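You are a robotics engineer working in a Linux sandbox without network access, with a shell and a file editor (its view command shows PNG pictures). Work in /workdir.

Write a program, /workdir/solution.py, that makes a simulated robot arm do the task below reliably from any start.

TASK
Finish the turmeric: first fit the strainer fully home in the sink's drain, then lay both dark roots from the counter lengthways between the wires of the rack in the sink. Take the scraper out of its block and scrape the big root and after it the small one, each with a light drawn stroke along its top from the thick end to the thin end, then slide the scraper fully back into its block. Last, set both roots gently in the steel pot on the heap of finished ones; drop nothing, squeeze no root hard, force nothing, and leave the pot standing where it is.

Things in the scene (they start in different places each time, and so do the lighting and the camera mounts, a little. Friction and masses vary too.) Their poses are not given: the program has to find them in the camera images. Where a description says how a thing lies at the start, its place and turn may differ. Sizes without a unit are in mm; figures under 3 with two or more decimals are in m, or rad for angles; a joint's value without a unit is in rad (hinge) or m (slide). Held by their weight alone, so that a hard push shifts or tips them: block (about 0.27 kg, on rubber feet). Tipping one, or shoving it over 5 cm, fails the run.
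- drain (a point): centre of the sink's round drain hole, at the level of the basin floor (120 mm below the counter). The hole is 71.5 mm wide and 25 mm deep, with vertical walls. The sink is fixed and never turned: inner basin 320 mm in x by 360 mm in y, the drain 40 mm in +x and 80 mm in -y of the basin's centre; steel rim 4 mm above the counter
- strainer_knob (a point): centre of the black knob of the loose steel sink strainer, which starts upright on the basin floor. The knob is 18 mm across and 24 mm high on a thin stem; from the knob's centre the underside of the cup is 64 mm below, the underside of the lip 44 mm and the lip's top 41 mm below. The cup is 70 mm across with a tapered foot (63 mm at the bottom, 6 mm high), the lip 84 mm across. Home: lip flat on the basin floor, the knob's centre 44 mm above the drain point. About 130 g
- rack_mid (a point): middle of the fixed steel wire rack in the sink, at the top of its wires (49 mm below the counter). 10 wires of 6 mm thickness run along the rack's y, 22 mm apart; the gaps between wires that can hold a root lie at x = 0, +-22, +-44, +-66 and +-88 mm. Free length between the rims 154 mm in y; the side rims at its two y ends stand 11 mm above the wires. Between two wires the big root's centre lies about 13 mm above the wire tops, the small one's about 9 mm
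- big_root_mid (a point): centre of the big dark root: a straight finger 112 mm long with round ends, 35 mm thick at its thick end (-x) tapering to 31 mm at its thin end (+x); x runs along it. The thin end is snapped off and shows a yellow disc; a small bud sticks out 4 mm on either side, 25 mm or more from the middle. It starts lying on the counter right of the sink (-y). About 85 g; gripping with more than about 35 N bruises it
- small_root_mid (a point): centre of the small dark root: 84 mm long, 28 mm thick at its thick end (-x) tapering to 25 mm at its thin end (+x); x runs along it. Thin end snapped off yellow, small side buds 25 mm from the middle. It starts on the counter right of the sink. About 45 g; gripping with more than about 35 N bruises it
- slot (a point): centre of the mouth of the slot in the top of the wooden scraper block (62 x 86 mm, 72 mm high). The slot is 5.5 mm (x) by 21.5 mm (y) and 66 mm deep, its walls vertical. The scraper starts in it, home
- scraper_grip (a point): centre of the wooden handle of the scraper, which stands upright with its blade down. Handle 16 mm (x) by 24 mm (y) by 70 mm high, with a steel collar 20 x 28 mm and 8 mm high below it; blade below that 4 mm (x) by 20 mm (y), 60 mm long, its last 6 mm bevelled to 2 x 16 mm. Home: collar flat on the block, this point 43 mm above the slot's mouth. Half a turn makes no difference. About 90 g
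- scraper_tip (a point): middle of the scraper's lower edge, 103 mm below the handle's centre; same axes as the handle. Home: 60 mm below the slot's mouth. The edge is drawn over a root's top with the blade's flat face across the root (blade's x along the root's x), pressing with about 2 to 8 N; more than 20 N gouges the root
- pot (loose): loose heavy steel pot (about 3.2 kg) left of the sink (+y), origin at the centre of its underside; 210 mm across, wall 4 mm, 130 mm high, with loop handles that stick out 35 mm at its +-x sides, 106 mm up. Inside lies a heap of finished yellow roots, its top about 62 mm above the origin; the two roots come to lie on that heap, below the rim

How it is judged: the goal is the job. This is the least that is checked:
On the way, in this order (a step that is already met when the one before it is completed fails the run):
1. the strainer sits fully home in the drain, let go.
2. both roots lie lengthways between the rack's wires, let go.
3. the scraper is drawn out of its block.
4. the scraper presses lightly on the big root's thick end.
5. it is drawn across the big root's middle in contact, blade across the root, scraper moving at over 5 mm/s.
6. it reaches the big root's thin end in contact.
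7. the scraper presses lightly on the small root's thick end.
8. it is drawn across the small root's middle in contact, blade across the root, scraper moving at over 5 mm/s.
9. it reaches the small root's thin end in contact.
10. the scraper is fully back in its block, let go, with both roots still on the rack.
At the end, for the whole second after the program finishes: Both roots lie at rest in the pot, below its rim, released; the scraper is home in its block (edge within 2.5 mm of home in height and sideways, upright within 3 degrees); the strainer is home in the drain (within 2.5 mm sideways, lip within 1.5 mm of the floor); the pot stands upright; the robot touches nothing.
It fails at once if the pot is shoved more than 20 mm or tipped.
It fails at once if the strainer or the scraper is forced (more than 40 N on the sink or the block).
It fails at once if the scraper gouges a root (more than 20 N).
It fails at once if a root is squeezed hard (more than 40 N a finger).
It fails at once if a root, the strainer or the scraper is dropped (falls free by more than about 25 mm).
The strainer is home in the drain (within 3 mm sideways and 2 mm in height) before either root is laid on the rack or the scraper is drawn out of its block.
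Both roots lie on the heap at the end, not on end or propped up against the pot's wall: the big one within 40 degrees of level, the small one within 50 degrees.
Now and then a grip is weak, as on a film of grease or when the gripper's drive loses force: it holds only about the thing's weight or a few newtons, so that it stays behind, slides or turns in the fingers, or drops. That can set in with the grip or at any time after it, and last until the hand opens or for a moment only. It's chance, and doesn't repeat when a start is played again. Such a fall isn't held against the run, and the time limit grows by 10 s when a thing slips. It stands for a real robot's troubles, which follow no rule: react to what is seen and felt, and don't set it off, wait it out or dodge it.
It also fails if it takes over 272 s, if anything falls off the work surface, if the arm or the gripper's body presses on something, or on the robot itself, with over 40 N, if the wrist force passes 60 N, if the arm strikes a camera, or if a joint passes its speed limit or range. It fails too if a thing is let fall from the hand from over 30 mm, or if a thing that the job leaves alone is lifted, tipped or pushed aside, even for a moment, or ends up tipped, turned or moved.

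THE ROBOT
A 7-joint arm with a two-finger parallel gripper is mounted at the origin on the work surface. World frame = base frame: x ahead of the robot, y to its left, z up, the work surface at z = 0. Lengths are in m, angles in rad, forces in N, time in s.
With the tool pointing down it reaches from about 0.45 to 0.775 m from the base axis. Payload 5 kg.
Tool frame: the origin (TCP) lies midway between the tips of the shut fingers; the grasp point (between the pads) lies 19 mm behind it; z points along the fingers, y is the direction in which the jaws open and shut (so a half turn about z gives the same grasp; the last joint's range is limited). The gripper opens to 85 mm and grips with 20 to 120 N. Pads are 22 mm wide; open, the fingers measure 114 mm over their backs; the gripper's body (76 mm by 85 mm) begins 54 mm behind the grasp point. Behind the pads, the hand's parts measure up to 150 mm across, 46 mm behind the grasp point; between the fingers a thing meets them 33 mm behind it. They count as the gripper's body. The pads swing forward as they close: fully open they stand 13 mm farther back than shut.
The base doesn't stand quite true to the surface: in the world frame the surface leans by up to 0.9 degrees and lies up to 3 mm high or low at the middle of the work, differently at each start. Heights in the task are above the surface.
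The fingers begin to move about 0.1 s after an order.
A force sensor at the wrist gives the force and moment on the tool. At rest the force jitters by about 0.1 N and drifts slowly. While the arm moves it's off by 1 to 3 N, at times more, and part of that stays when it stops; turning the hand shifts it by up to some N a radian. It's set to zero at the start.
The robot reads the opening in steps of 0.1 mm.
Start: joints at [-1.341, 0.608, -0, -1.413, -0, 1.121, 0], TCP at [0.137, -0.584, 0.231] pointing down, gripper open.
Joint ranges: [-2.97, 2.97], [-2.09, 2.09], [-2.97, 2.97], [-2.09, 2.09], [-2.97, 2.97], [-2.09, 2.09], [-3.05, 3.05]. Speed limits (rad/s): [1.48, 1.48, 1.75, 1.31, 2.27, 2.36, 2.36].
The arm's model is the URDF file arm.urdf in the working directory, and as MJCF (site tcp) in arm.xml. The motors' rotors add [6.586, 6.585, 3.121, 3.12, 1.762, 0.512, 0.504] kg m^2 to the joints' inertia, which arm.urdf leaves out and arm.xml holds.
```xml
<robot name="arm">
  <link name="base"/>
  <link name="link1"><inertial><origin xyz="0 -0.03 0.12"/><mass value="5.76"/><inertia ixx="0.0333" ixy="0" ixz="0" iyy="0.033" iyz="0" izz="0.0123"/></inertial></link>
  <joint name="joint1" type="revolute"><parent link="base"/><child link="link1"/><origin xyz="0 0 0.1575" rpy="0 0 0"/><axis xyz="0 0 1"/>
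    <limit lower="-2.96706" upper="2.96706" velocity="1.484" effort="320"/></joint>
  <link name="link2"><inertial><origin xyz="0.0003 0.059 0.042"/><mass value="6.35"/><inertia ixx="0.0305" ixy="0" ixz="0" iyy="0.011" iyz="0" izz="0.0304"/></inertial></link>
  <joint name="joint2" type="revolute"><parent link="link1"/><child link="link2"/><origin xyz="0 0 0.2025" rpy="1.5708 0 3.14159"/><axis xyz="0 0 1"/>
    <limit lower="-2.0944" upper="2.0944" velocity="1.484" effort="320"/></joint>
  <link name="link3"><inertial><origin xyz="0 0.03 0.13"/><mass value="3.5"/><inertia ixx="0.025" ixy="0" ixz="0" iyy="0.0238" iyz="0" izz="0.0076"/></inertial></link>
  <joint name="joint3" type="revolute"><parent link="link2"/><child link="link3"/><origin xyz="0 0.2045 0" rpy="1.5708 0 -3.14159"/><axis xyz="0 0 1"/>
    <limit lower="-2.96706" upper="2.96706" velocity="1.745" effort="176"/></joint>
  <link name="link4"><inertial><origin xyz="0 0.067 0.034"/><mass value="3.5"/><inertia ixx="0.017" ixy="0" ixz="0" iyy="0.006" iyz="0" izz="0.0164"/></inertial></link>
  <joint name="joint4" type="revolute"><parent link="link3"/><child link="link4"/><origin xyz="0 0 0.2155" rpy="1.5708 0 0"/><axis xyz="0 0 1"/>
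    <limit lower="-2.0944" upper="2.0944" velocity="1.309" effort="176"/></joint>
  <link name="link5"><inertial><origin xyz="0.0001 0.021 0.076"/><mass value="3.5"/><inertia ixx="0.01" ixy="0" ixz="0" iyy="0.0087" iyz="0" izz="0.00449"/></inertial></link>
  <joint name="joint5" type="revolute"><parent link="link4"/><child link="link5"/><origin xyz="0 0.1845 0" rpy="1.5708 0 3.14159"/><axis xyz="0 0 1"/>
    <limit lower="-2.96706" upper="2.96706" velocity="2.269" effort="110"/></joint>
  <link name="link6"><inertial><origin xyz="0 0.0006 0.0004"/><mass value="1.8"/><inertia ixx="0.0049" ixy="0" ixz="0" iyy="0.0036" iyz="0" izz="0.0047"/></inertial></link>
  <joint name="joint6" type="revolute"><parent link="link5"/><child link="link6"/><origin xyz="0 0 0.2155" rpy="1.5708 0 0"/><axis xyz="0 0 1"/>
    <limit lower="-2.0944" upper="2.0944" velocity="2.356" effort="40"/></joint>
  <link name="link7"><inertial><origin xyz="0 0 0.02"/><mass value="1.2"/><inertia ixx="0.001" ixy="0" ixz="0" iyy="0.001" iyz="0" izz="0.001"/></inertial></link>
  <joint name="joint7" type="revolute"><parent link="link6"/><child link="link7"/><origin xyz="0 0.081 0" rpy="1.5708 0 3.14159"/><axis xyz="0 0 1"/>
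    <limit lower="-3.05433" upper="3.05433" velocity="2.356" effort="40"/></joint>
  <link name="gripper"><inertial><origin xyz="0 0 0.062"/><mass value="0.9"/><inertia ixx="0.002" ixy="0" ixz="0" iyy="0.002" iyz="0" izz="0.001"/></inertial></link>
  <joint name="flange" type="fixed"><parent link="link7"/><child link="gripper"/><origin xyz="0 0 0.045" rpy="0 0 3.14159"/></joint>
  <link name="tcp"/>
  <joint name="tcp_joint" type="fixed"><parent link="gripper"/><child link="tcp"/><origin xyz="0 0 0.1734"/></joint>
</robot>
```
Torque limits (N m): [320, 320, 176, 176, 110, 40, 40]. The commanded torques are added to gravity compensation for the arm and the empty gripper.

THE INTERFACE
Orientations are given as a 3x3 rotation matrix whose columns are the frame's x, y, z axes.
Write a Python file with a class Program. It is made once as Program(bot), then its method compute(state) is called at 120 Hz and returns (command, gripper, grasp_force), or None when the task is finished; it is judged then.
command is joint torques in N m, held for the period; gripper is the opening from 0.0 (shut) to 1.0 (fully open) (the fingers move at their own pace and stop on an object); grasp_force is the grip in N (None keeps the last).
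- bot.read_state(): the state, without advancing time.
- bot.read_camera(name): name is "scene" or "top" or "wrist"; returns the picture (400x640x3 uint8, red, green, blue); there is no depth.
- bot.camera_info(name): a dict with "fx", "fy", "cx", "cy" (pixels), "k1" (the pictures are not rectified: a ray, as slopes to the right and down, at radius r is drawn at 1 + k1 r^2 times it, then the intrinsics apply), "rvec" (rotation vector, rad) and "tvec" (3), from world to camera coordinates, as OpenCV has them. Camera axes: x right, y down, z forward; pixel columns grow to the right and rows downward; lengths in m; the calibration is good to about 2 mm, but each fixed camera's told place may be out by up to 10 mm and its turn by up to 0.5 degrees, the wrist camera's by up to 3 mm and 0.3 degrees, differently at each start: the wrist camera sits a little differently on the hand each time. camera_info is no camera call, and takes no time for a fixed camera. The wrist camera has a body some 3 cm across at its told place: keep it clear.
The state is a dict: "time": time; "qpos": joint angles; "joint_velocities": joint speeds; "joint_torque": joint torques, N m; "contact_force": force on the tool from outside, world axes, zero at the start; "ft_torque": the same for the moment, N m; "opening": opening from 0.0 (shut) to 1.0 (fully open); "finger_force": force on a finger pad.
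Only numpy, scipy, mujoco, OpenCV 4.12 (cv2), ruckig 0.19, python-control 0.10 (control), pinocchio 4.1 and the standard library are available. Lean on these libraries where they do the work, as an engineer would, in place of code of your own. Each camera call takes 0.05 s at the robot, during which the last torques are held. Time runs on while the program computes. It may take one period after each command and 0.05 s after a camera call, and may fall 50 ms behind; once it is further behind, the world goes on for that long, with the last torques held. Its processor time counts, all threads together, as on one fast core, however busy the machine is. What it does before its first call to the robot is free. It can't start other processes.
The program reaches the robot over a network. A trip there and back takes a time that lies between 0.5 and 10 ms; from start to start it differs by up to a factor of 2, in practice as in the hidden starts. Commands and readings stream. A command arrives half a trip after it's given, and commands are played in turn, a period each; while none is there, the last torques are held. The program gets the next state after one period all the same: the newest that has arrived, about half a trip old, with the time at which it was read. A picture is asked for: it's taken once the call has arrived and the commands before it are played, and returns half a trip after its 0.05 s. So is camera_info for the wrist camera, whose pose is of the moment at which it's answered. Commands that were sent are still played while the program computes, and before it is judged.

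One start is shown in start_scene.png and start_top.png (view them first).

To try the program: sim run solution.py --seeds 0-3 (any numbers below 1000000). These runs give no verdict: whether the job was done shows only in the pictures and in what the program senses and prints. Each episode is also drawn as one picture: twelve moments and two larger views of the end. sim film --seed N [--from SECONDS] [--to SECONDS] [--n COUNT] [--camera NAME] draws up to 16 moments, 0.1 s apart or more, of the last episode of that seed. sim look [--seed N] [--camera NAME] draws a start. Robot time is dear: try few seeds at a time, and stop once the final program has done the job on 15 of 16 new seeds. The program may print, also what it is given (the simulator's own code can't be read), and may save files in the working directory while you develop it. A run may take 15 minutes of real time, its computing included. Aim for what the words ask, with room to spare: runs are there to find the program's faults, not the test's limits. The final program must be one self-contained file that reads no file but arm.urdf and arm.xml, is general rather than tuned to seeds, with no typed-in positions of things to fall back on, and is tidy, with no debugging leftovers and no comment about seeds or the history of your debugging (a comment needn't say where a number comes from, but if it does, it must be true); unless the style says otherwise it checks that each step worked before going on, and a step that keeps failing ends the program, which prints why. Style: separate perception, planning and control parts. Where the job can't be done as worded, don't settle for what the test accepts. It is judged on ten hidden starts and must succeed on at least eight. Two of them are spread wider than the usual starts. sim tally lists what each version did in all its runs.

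```bash
cd /workdir; ls -la; cat arm.xml; sim --help; nproc; python3 -c "import sys;print(sys.version)"
```

View /workdir/start_scene.png

View /workdir/start_top.png

```text
total 648
drwxr-xr-x  3 agent agent   4096 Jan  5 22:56 .
drwxr-xr-x 23 root  root    4096 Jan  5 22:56 ..
-rw-r--r--  1 agent agent   3293 Jan  1  1970 arm.urdf
-rw-r--r--  1 agent agent   2247 Jan  1  1970 arm.xml
drwxr-xr-x  2 agent agent   4096 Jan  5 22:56 pics
-rw-r--r--  1 agent agent 319466 Jan  1  1970 start_scene.png
-rw-r--r--  1 agent agent 319568 Jan  1  1970 start_top.png
<mujoco model="arm">
  <compiler angle="radian" eulerseq="XYZ"/>
  <worldbody>
    <body name="link1" pos="0 0 0.1575" euler="0 0 0">
      <joint name="joint1" axis="0 0 1" range="-2.96706 2.96706" armature="6.59"/>
      <inertial pos="0 -0.03 0.12" mass="5.76" fullinertia="0.0333 0.033 0.0123 0 0 0"/>
      <body name="link2" pos="0 0 0.2025" euler="1.5708 0 3.14159">
        <joint name="joint2" axis="0 0 1" range="-2.0944 2.0944" armature="6.58"/>
        <inertial pos="0.0003 0.059 0.042" mass="6.35" fullinertia="0.0305 0.011 0.0304 0 0 0"/>
        <body name="link3" pos="0 0.2045 0" euler="1.5708 0 -3.14159">
          <joint name="joint3" axis="0 0 1" range="-2.96706 2.96706" armature="3.12"/>
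          <inertial pos="0 0.03 0.13" mass="3.5" fullinertia="0.025 0.0238 0.0076 0 0 0"/>
          <body name="link4" pos="0 0 0.2155" euler="1.5708 0 0">
            <joint name="joint4" axis="0 0 1" range="-2.0944 2.0944" armature="3.12"/>
            <inertial pos="0 0.067 0.034" mass="3.5" fullinertia="0.017 0.006 0.0164 0 0 0"/>
            <body name="link5" pos="0 0.1845 0" euler="1.5708 0 3.14159">
              <joint name="joint5" axis="0 0 1" range="-2.96706 2.96706" armature="1.76"/>
              <inertial pos="0.0001 0.021 0.076" mass="3.5" fullinertia="0.01 0.0087 0.00449 0 0 0"/>
              <body name="link6" pos="0 0 0.2155" euler="1.5708 0 0">
                <joint name="joint6" axis="0 0 1" range="-2.0944 2.0944" armature="0.512"/>
                <inertial pos="0 0.0006 0.0004" mass="1.8" fullinertia="0.0049 0.0036 0.0047 0 0 0"/>
                <body name="link7" pos="0 0.081 0" euler="1.5708 0 3.14159">
                  <joint name="joint7" axis="0 0 1" range="-3.05433 3.05433" armature="0.504"/>
                  <inertial pos="0 0 0.02" mass="1.2" fullinertia="0.001 0.001 0.001 0 0 0"/>
                  <body name="gripper" pos="0 0 0.045" euler="0 0 3.14159">
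                    <inertial pos="0 0 0.062" mass="0.9" diaginertia="0.002 0.002 0.001"/>
                    <site name="tcp" pos="0 0 0.1734"/>
                  </body>
                </body>
              </body>
            </body>
          </body>
        </body>
      </body>
    </body>
  </worldbody>
</mujoco>usage: sim [-h] {run,look,film,tally} ...

positional arguments:
  {run,look,film,tally}

options:
  -h, --help            show this help message and exit
4
3.13.15 (main, Aug  5 2026, 12:25:43) [GCC 15.3.0]
```

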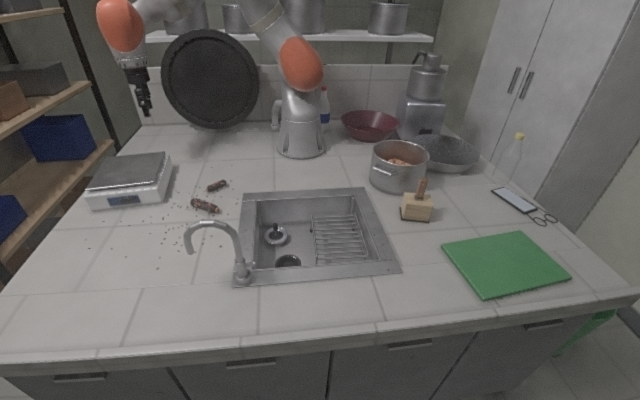

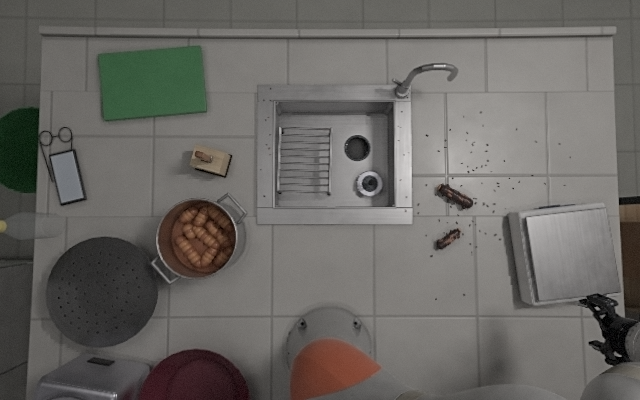

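```bash
cd /workdir; for c in run look film tally; do sim $c --help; done; for s in 1 2 3 4 5 6; do sim look --seed $s --camera top; done; sim look --seed 1 --camera wrist; ls pics
```

```text
usage: sim run [-h] [--seeds SEEDS] [--film] program

positional arguments:
  program

options:
  -h, --help     show this help message and exit
  --seeds SEEDS
  --film
usage: sim look [-h] [--seed SEED] [--camera CAMERA]

options:
  -h, --help       show this help message and exit
  --seed SEED
  --camera CAMERA
usage: sim film [-h] [--seed SEED] [--from START] [--to STOP] [--n N]
                [--camera CAMERA]

options:
  -h, --help       show this help message and exit
  --seed SEED
  --from START
  --to STOP
  --n N
  --camera CAMERA
usage: sim tally [-h] [program]

positional arguments:
  program

options:
  -h, --help  show this help message and exit
picture: /workdir/pics/look_1.png
picture: /workdir/pics/look_2.png
picture: /workdir/pics/look_3.png
picture: /workdir/pics/look_4.png
picture: /workdir/pics/look_5.png
picture: /workdir/pics/look_6.png
picture: /workdir/pics/look_7.png
look_1.png
look_2.png
look_3.png
look_4.png
look_5.png
look_6.png
look_7.png
```

```bash
cd /workdir; mkdir -p dev; cat > dev/mont.py <<'E'
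import sys,cv2,numpy as np
out,cols=sys.argv[1],int(sys.argv[2])
ims=[cv2.imread(f) for f in sys.argv[3:]]
while len(ims)%cols: ims.append(ims[0]*0)
cv2.imwrite(out,np.vstack([np.hstack(ims[i:i+cols]) for i in range(0,len(ims),cols)]))
E
python3 dev/mont.py dev/m.png 2 pics/look_[1-7].png; python3 -c "import cv2;print(cv2.imread('pics/look_1.png').shape)"; pip list 2>/dev/null
```

View /workdir/dev/m.png

```text
(400, 640, 3)
```

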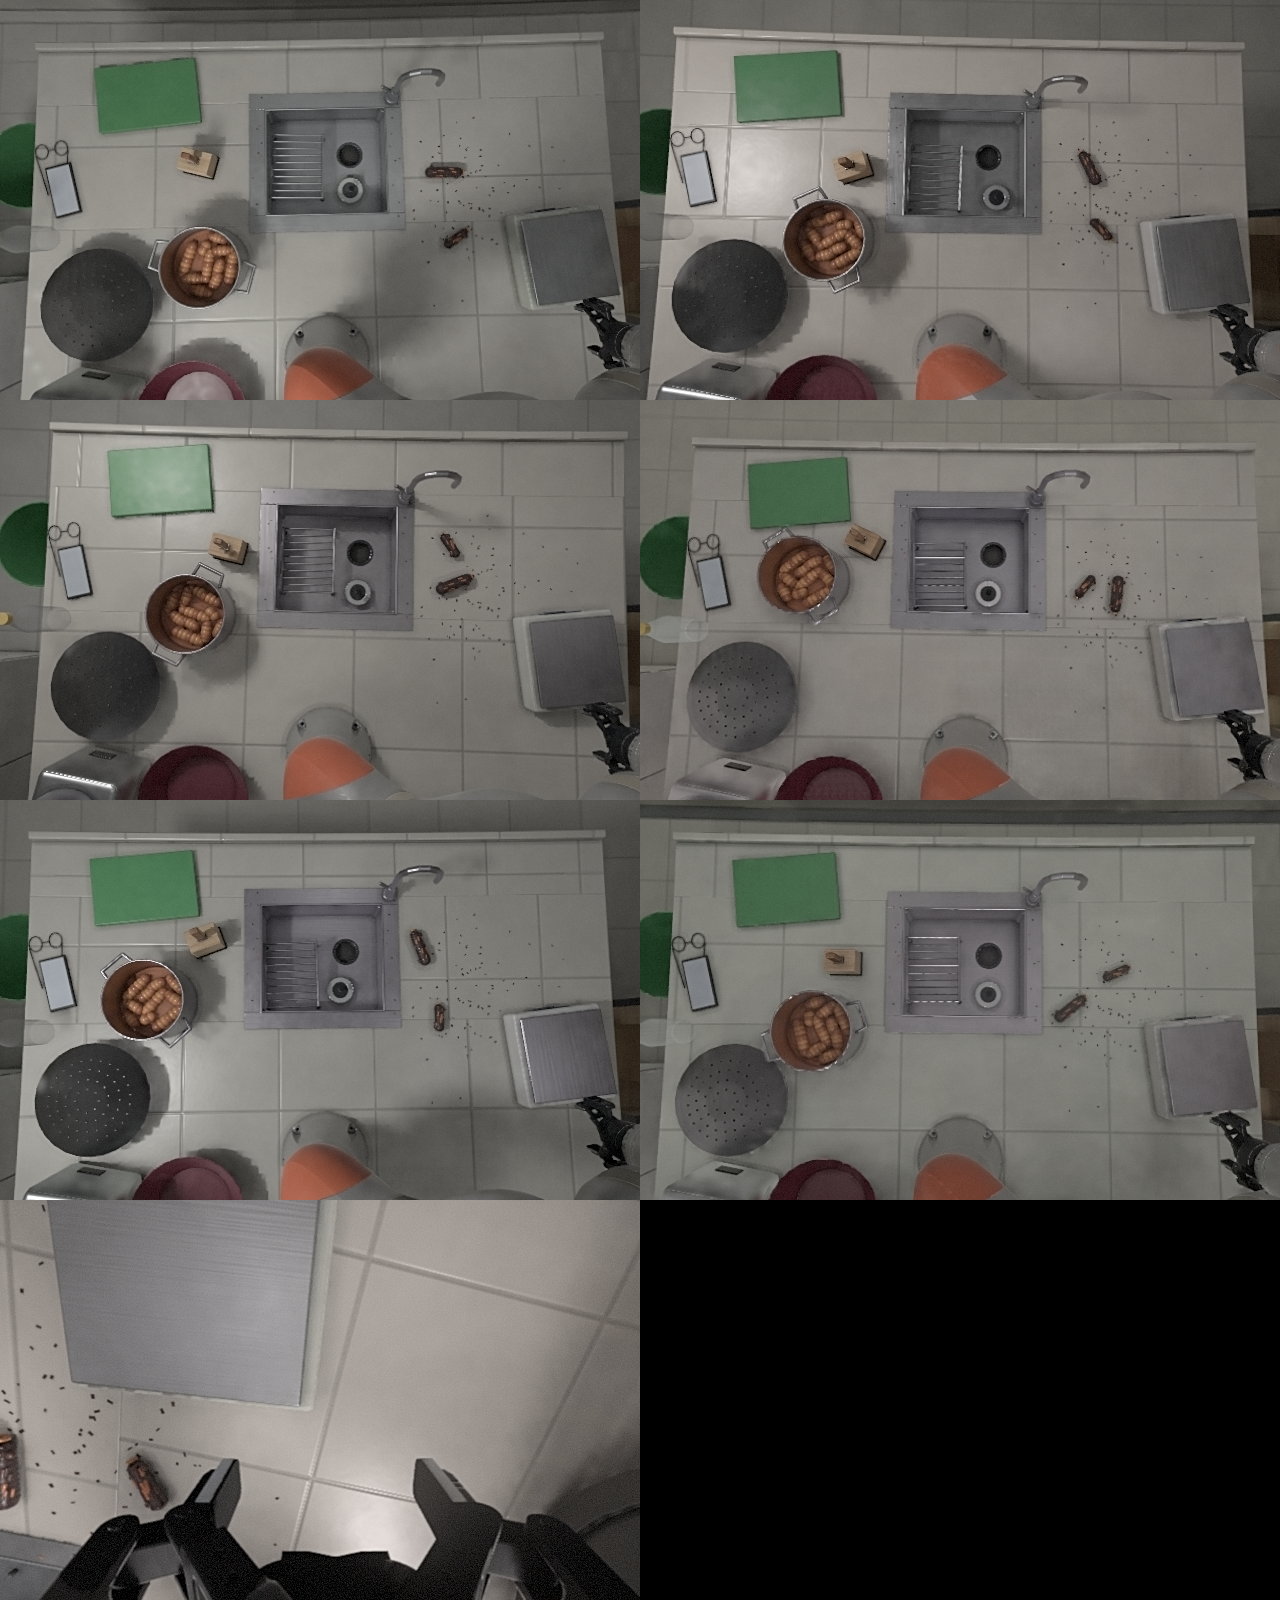

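```bash
cd /workdir; cat > dev/p0.py <<'E'
import numpy as np, mujoco, cv2, pickle
np.set_printoptions(precision=4,suppress=True)
class Program:
    def __init__(s,bot):
        s.bot=bot
        m=mujoco.MjModel.from_xml_path('arm.xml');d=mujoco.MjData(m)
        st=bot.read_state();print(st)
        d.qpos[:]=st['qpos'];mujoco.mj_forward(m,d)
        p=d.site_xpos[0];R=d.site_xmat[0].reshape(3,3);print(p,R)
        for n in ['scene','top','wrist']:
            i=bot.camera_info(n);print(n,i)
            Rc=cv2.Rodrigues(np.array(i['rvec']))[0].T;pc=-Rc@np.array(i['tvec'])
            print(pc,Rc)
            if n=='wrist':print(R.T@(pc-p),R.T@Rc)
        s.n=0
    def compute(s,st):
        s.n+=1
        if s.n>6:return None
        print(st)
        return np.zeros(7),1.0,20
E
time sim run dev/p0.py --seeds 1
```

```text
seed 1: ran (1.37 s)
  peaks (forces smoothed over 0.04 s; joint_speed as a share of its limit): {'wrist_N': 0.41, 'joint_speed': 0.01}
  printed:
    {'time': 0.0, 'qpos': array([-1.341 ,  0.6084,  0.    , -1.4136,  0.    ,  1.1206, -0.    ]), 'joint_velocities': array([-0.0031, -0.0002,  0.0039,  0.003 ,  0.0021,  0.0028,  0.0016]), 'joint_torque': array([  0.7241, -58.1232,  -0.1249,  23.9289,  -0.6023,   0.0026,
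             0.0102]), 'contact_force': array([0., 0., 0.]), 'ft_torque': array([ 0.0023, -0.0052,  0.0015]), 'finger_force': 0.0, 'opening': 1.0005386416861828}
    [ 0.1366 -0.584   0.2308] [[ 0.2278 -0.9737 -0.0002]
     [-0.9737 -0.2278  0.001 ]
     [-0.001  -0.     -1.    ]]
    scene {'fx': 290.9201963465411, 'fy': 290.9201963465411, 'cx': 314.49313228617535, 'cy': 197.21588863575846, 'k1': -0.04760997471106168, 'rvec': array([ 1.7715,  1.4578, -0.7452]), 'tvec': array([-0.1096, -0.2389,  1.3717])}
    [ 1.2531 -0.1426  0.6001] [[ 0.1959  0.5688 -0.7988]
     [ 0.9806 -0.108   0.1635]
     [ 0.0067 -0.8153 -0.5789]]
    top {'fx': 402.5065420564665, 'fy': 402.5065420564665, 'cx': 321.95105126765355, 'cy': 196.65772319391948, 'k1': 0.03589398917902621, 'rvec': array([ 2.1573, -2.2013,  0.0828]), 'tvec': array([0.0268, 0.4555, 1.1583])}
    [0.3628 0.0147 1.1908] [[-0.02   -0.9967  0.0792]
     [-0.9998  0.0203  0.0025]
     [-0.0041 -0.0791 -0.9969]]
    wrist {'fx': 294.6791336487271, 'fy': 294.6791336487271, 'cx': 315.1609748761058, 'cy': 203.5133961299939, 'k1': -0.003226431856751008, 'rvec': array([-0.3524,  3.0516,  0.4603]), 'tvec': array([0.0071, 0.5345, 0.5576])}
    [ 0.1614 -0.6557  0.375 ] [[-0.9736 -0.2176 -0.0684]
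     [-0.2281  0.9303  0.2871]
     [ 0.0011  0.2951 -0.9555]]
    [ 0.0754 -0.0078 -0.1442] [[ 0.0004 -0.9558 -0.2942]
     [ 1.     -0.      0.0012]
     [-0.0012 -0.2942  0.9558]]
    {'time': 0.0083, 'qpos': array([-1.341 ,  0.6083, -0.    , -1.4136,  0.    ,  1.1206,  0.    ]), 'joint_velocities': array([-0.0015,  0.0016, -0.0012, -0.    , -0.0011, -0.0007,  0.0008]), 'joint_torque': array([  0.7365, -58.1205,  -0.1211,  23.9133,  -0.6161,  -0.0005,
             0.0071]), 'contact_force': array([ 0.0989,  0.0051, -0.1387]), 'ft_torque': array([ 0.0001, -0.0039, -0.0007]), 'finger_force': 0.0, 'opening': 1.0005386416861828}
    {'time': 0.0167, 'qpos': array([-1.341 ,  0.6083,  0.    , -1.4136,  0.    ,  1.1206,  0.    ]), 'joint_velocities': array([ 0.0023, -0.0011, -0.0003, -0.0026, -0.0026, -0.0009, -0.0026]), 'joint_torque': array([  0.7411, -58.1299,  -0.1191,  23.9351,  -0.6174,  -0.0047,
             0.0108]), 'contact_force': array([ 0.0266, -0.3193, -0.0748]), 'ft_torque': array([ 0.0024, -0.0015, -0.0004]), 'finger_force': 0.0, 'opening': 1.0005386416861828}
    {'time': 0.025, 'qpos': array([-1.341 ,  0.6083,  0.    , -1.4136,  0.    ,  1.1206, -0.    ]), 'joint_velocities': array([ 0.0003, -0.0015,  0.0008, -0.002 , -0.0022,  0.0015,  0.0025]), 'joint_torque': array([  0.7334, -58.1416,  -0.1446,  23.9358,  -0.5999,   0.009 ,
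             0.0099]), 'contact_force': array([ 0.1033, -0.0098, -0.1799]), 'ft_torque': array([-0.005 ,  0.0021,  0.0034]), 'finger_force': 0.0, 'opening': 1.0005386416861828}
    {'time': 0.0333, 'qpos': array([-1.341 ,  0.6084,  0.    , -1.4136,  0.    ,  1.1206, -0.    ]), 'joint_velocities': array([-0.0027, -0.0001,  0.0015, -0.0004,  0.0007, -0.0023,  0.0015]), 'joint_torque': array([  0.7363, -58.1284,  -0.1286,  23.9167,  -0.6083,   0.0041,
             0.0055]), 'contact_force': array([-0.0579, -0.0351,  0.1706]), 'ft_torque': array([-0.0057, -0.0038,  0.0027]), 'finger_force': 0.0, 'opening': 1.0005386416861828}
    {'time': 0.0417, 'qpos': array([-1.341 ,  0.6083, -0.    , -1.4136,  0.    ,  1.1206,  0.    ]), 'joint_velocities': array([-0.002 , -0.002 , -0.0009,  0.0006, -0.0024,  0.0018,  0.0008]), 'joint_torque': array([  0.745 , -58.1112,  -0.1384,  23.9315,  -0.6114,  -0.0019,
             0.014 ]), 'contact_force': array([-0.2083,  0.0367,  0.1135]), 'ft_torque': array([ 0.0038, -0.0022, -0.0041]), 'finger_force': 0.0, 'opening': 1.0005386416861828}
    {'time': 0.05, 'qpos': array([-1.341 ,  0.6083,  0.    , -1.4136,  0.    ,  1.1206,  0.    ]), 'joint_velocities': array([-0.0014,  0.0008, -0.0002,  0.0003,  0.0029,  0.0007, -0.0008]), 'joint_torque': array([  0.7394, -58.1386,  -0.1413,  23.9224,  -0.6137,  -0.0009,
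             0.0152]), 'contact_force': array([-0.0266,  0.0209,  0.1879]), 'ft_torque': array([ 0.002 , -0.0001, -0.0011]), 'finger_force': 0.0, 'opening': 1.0005386416861828}
seed 1 drawn, picture: /workdir/pics/film_1_1.png
1 run

real	0m3.345s
user	0m0.020s
sys	0m0.008s
```

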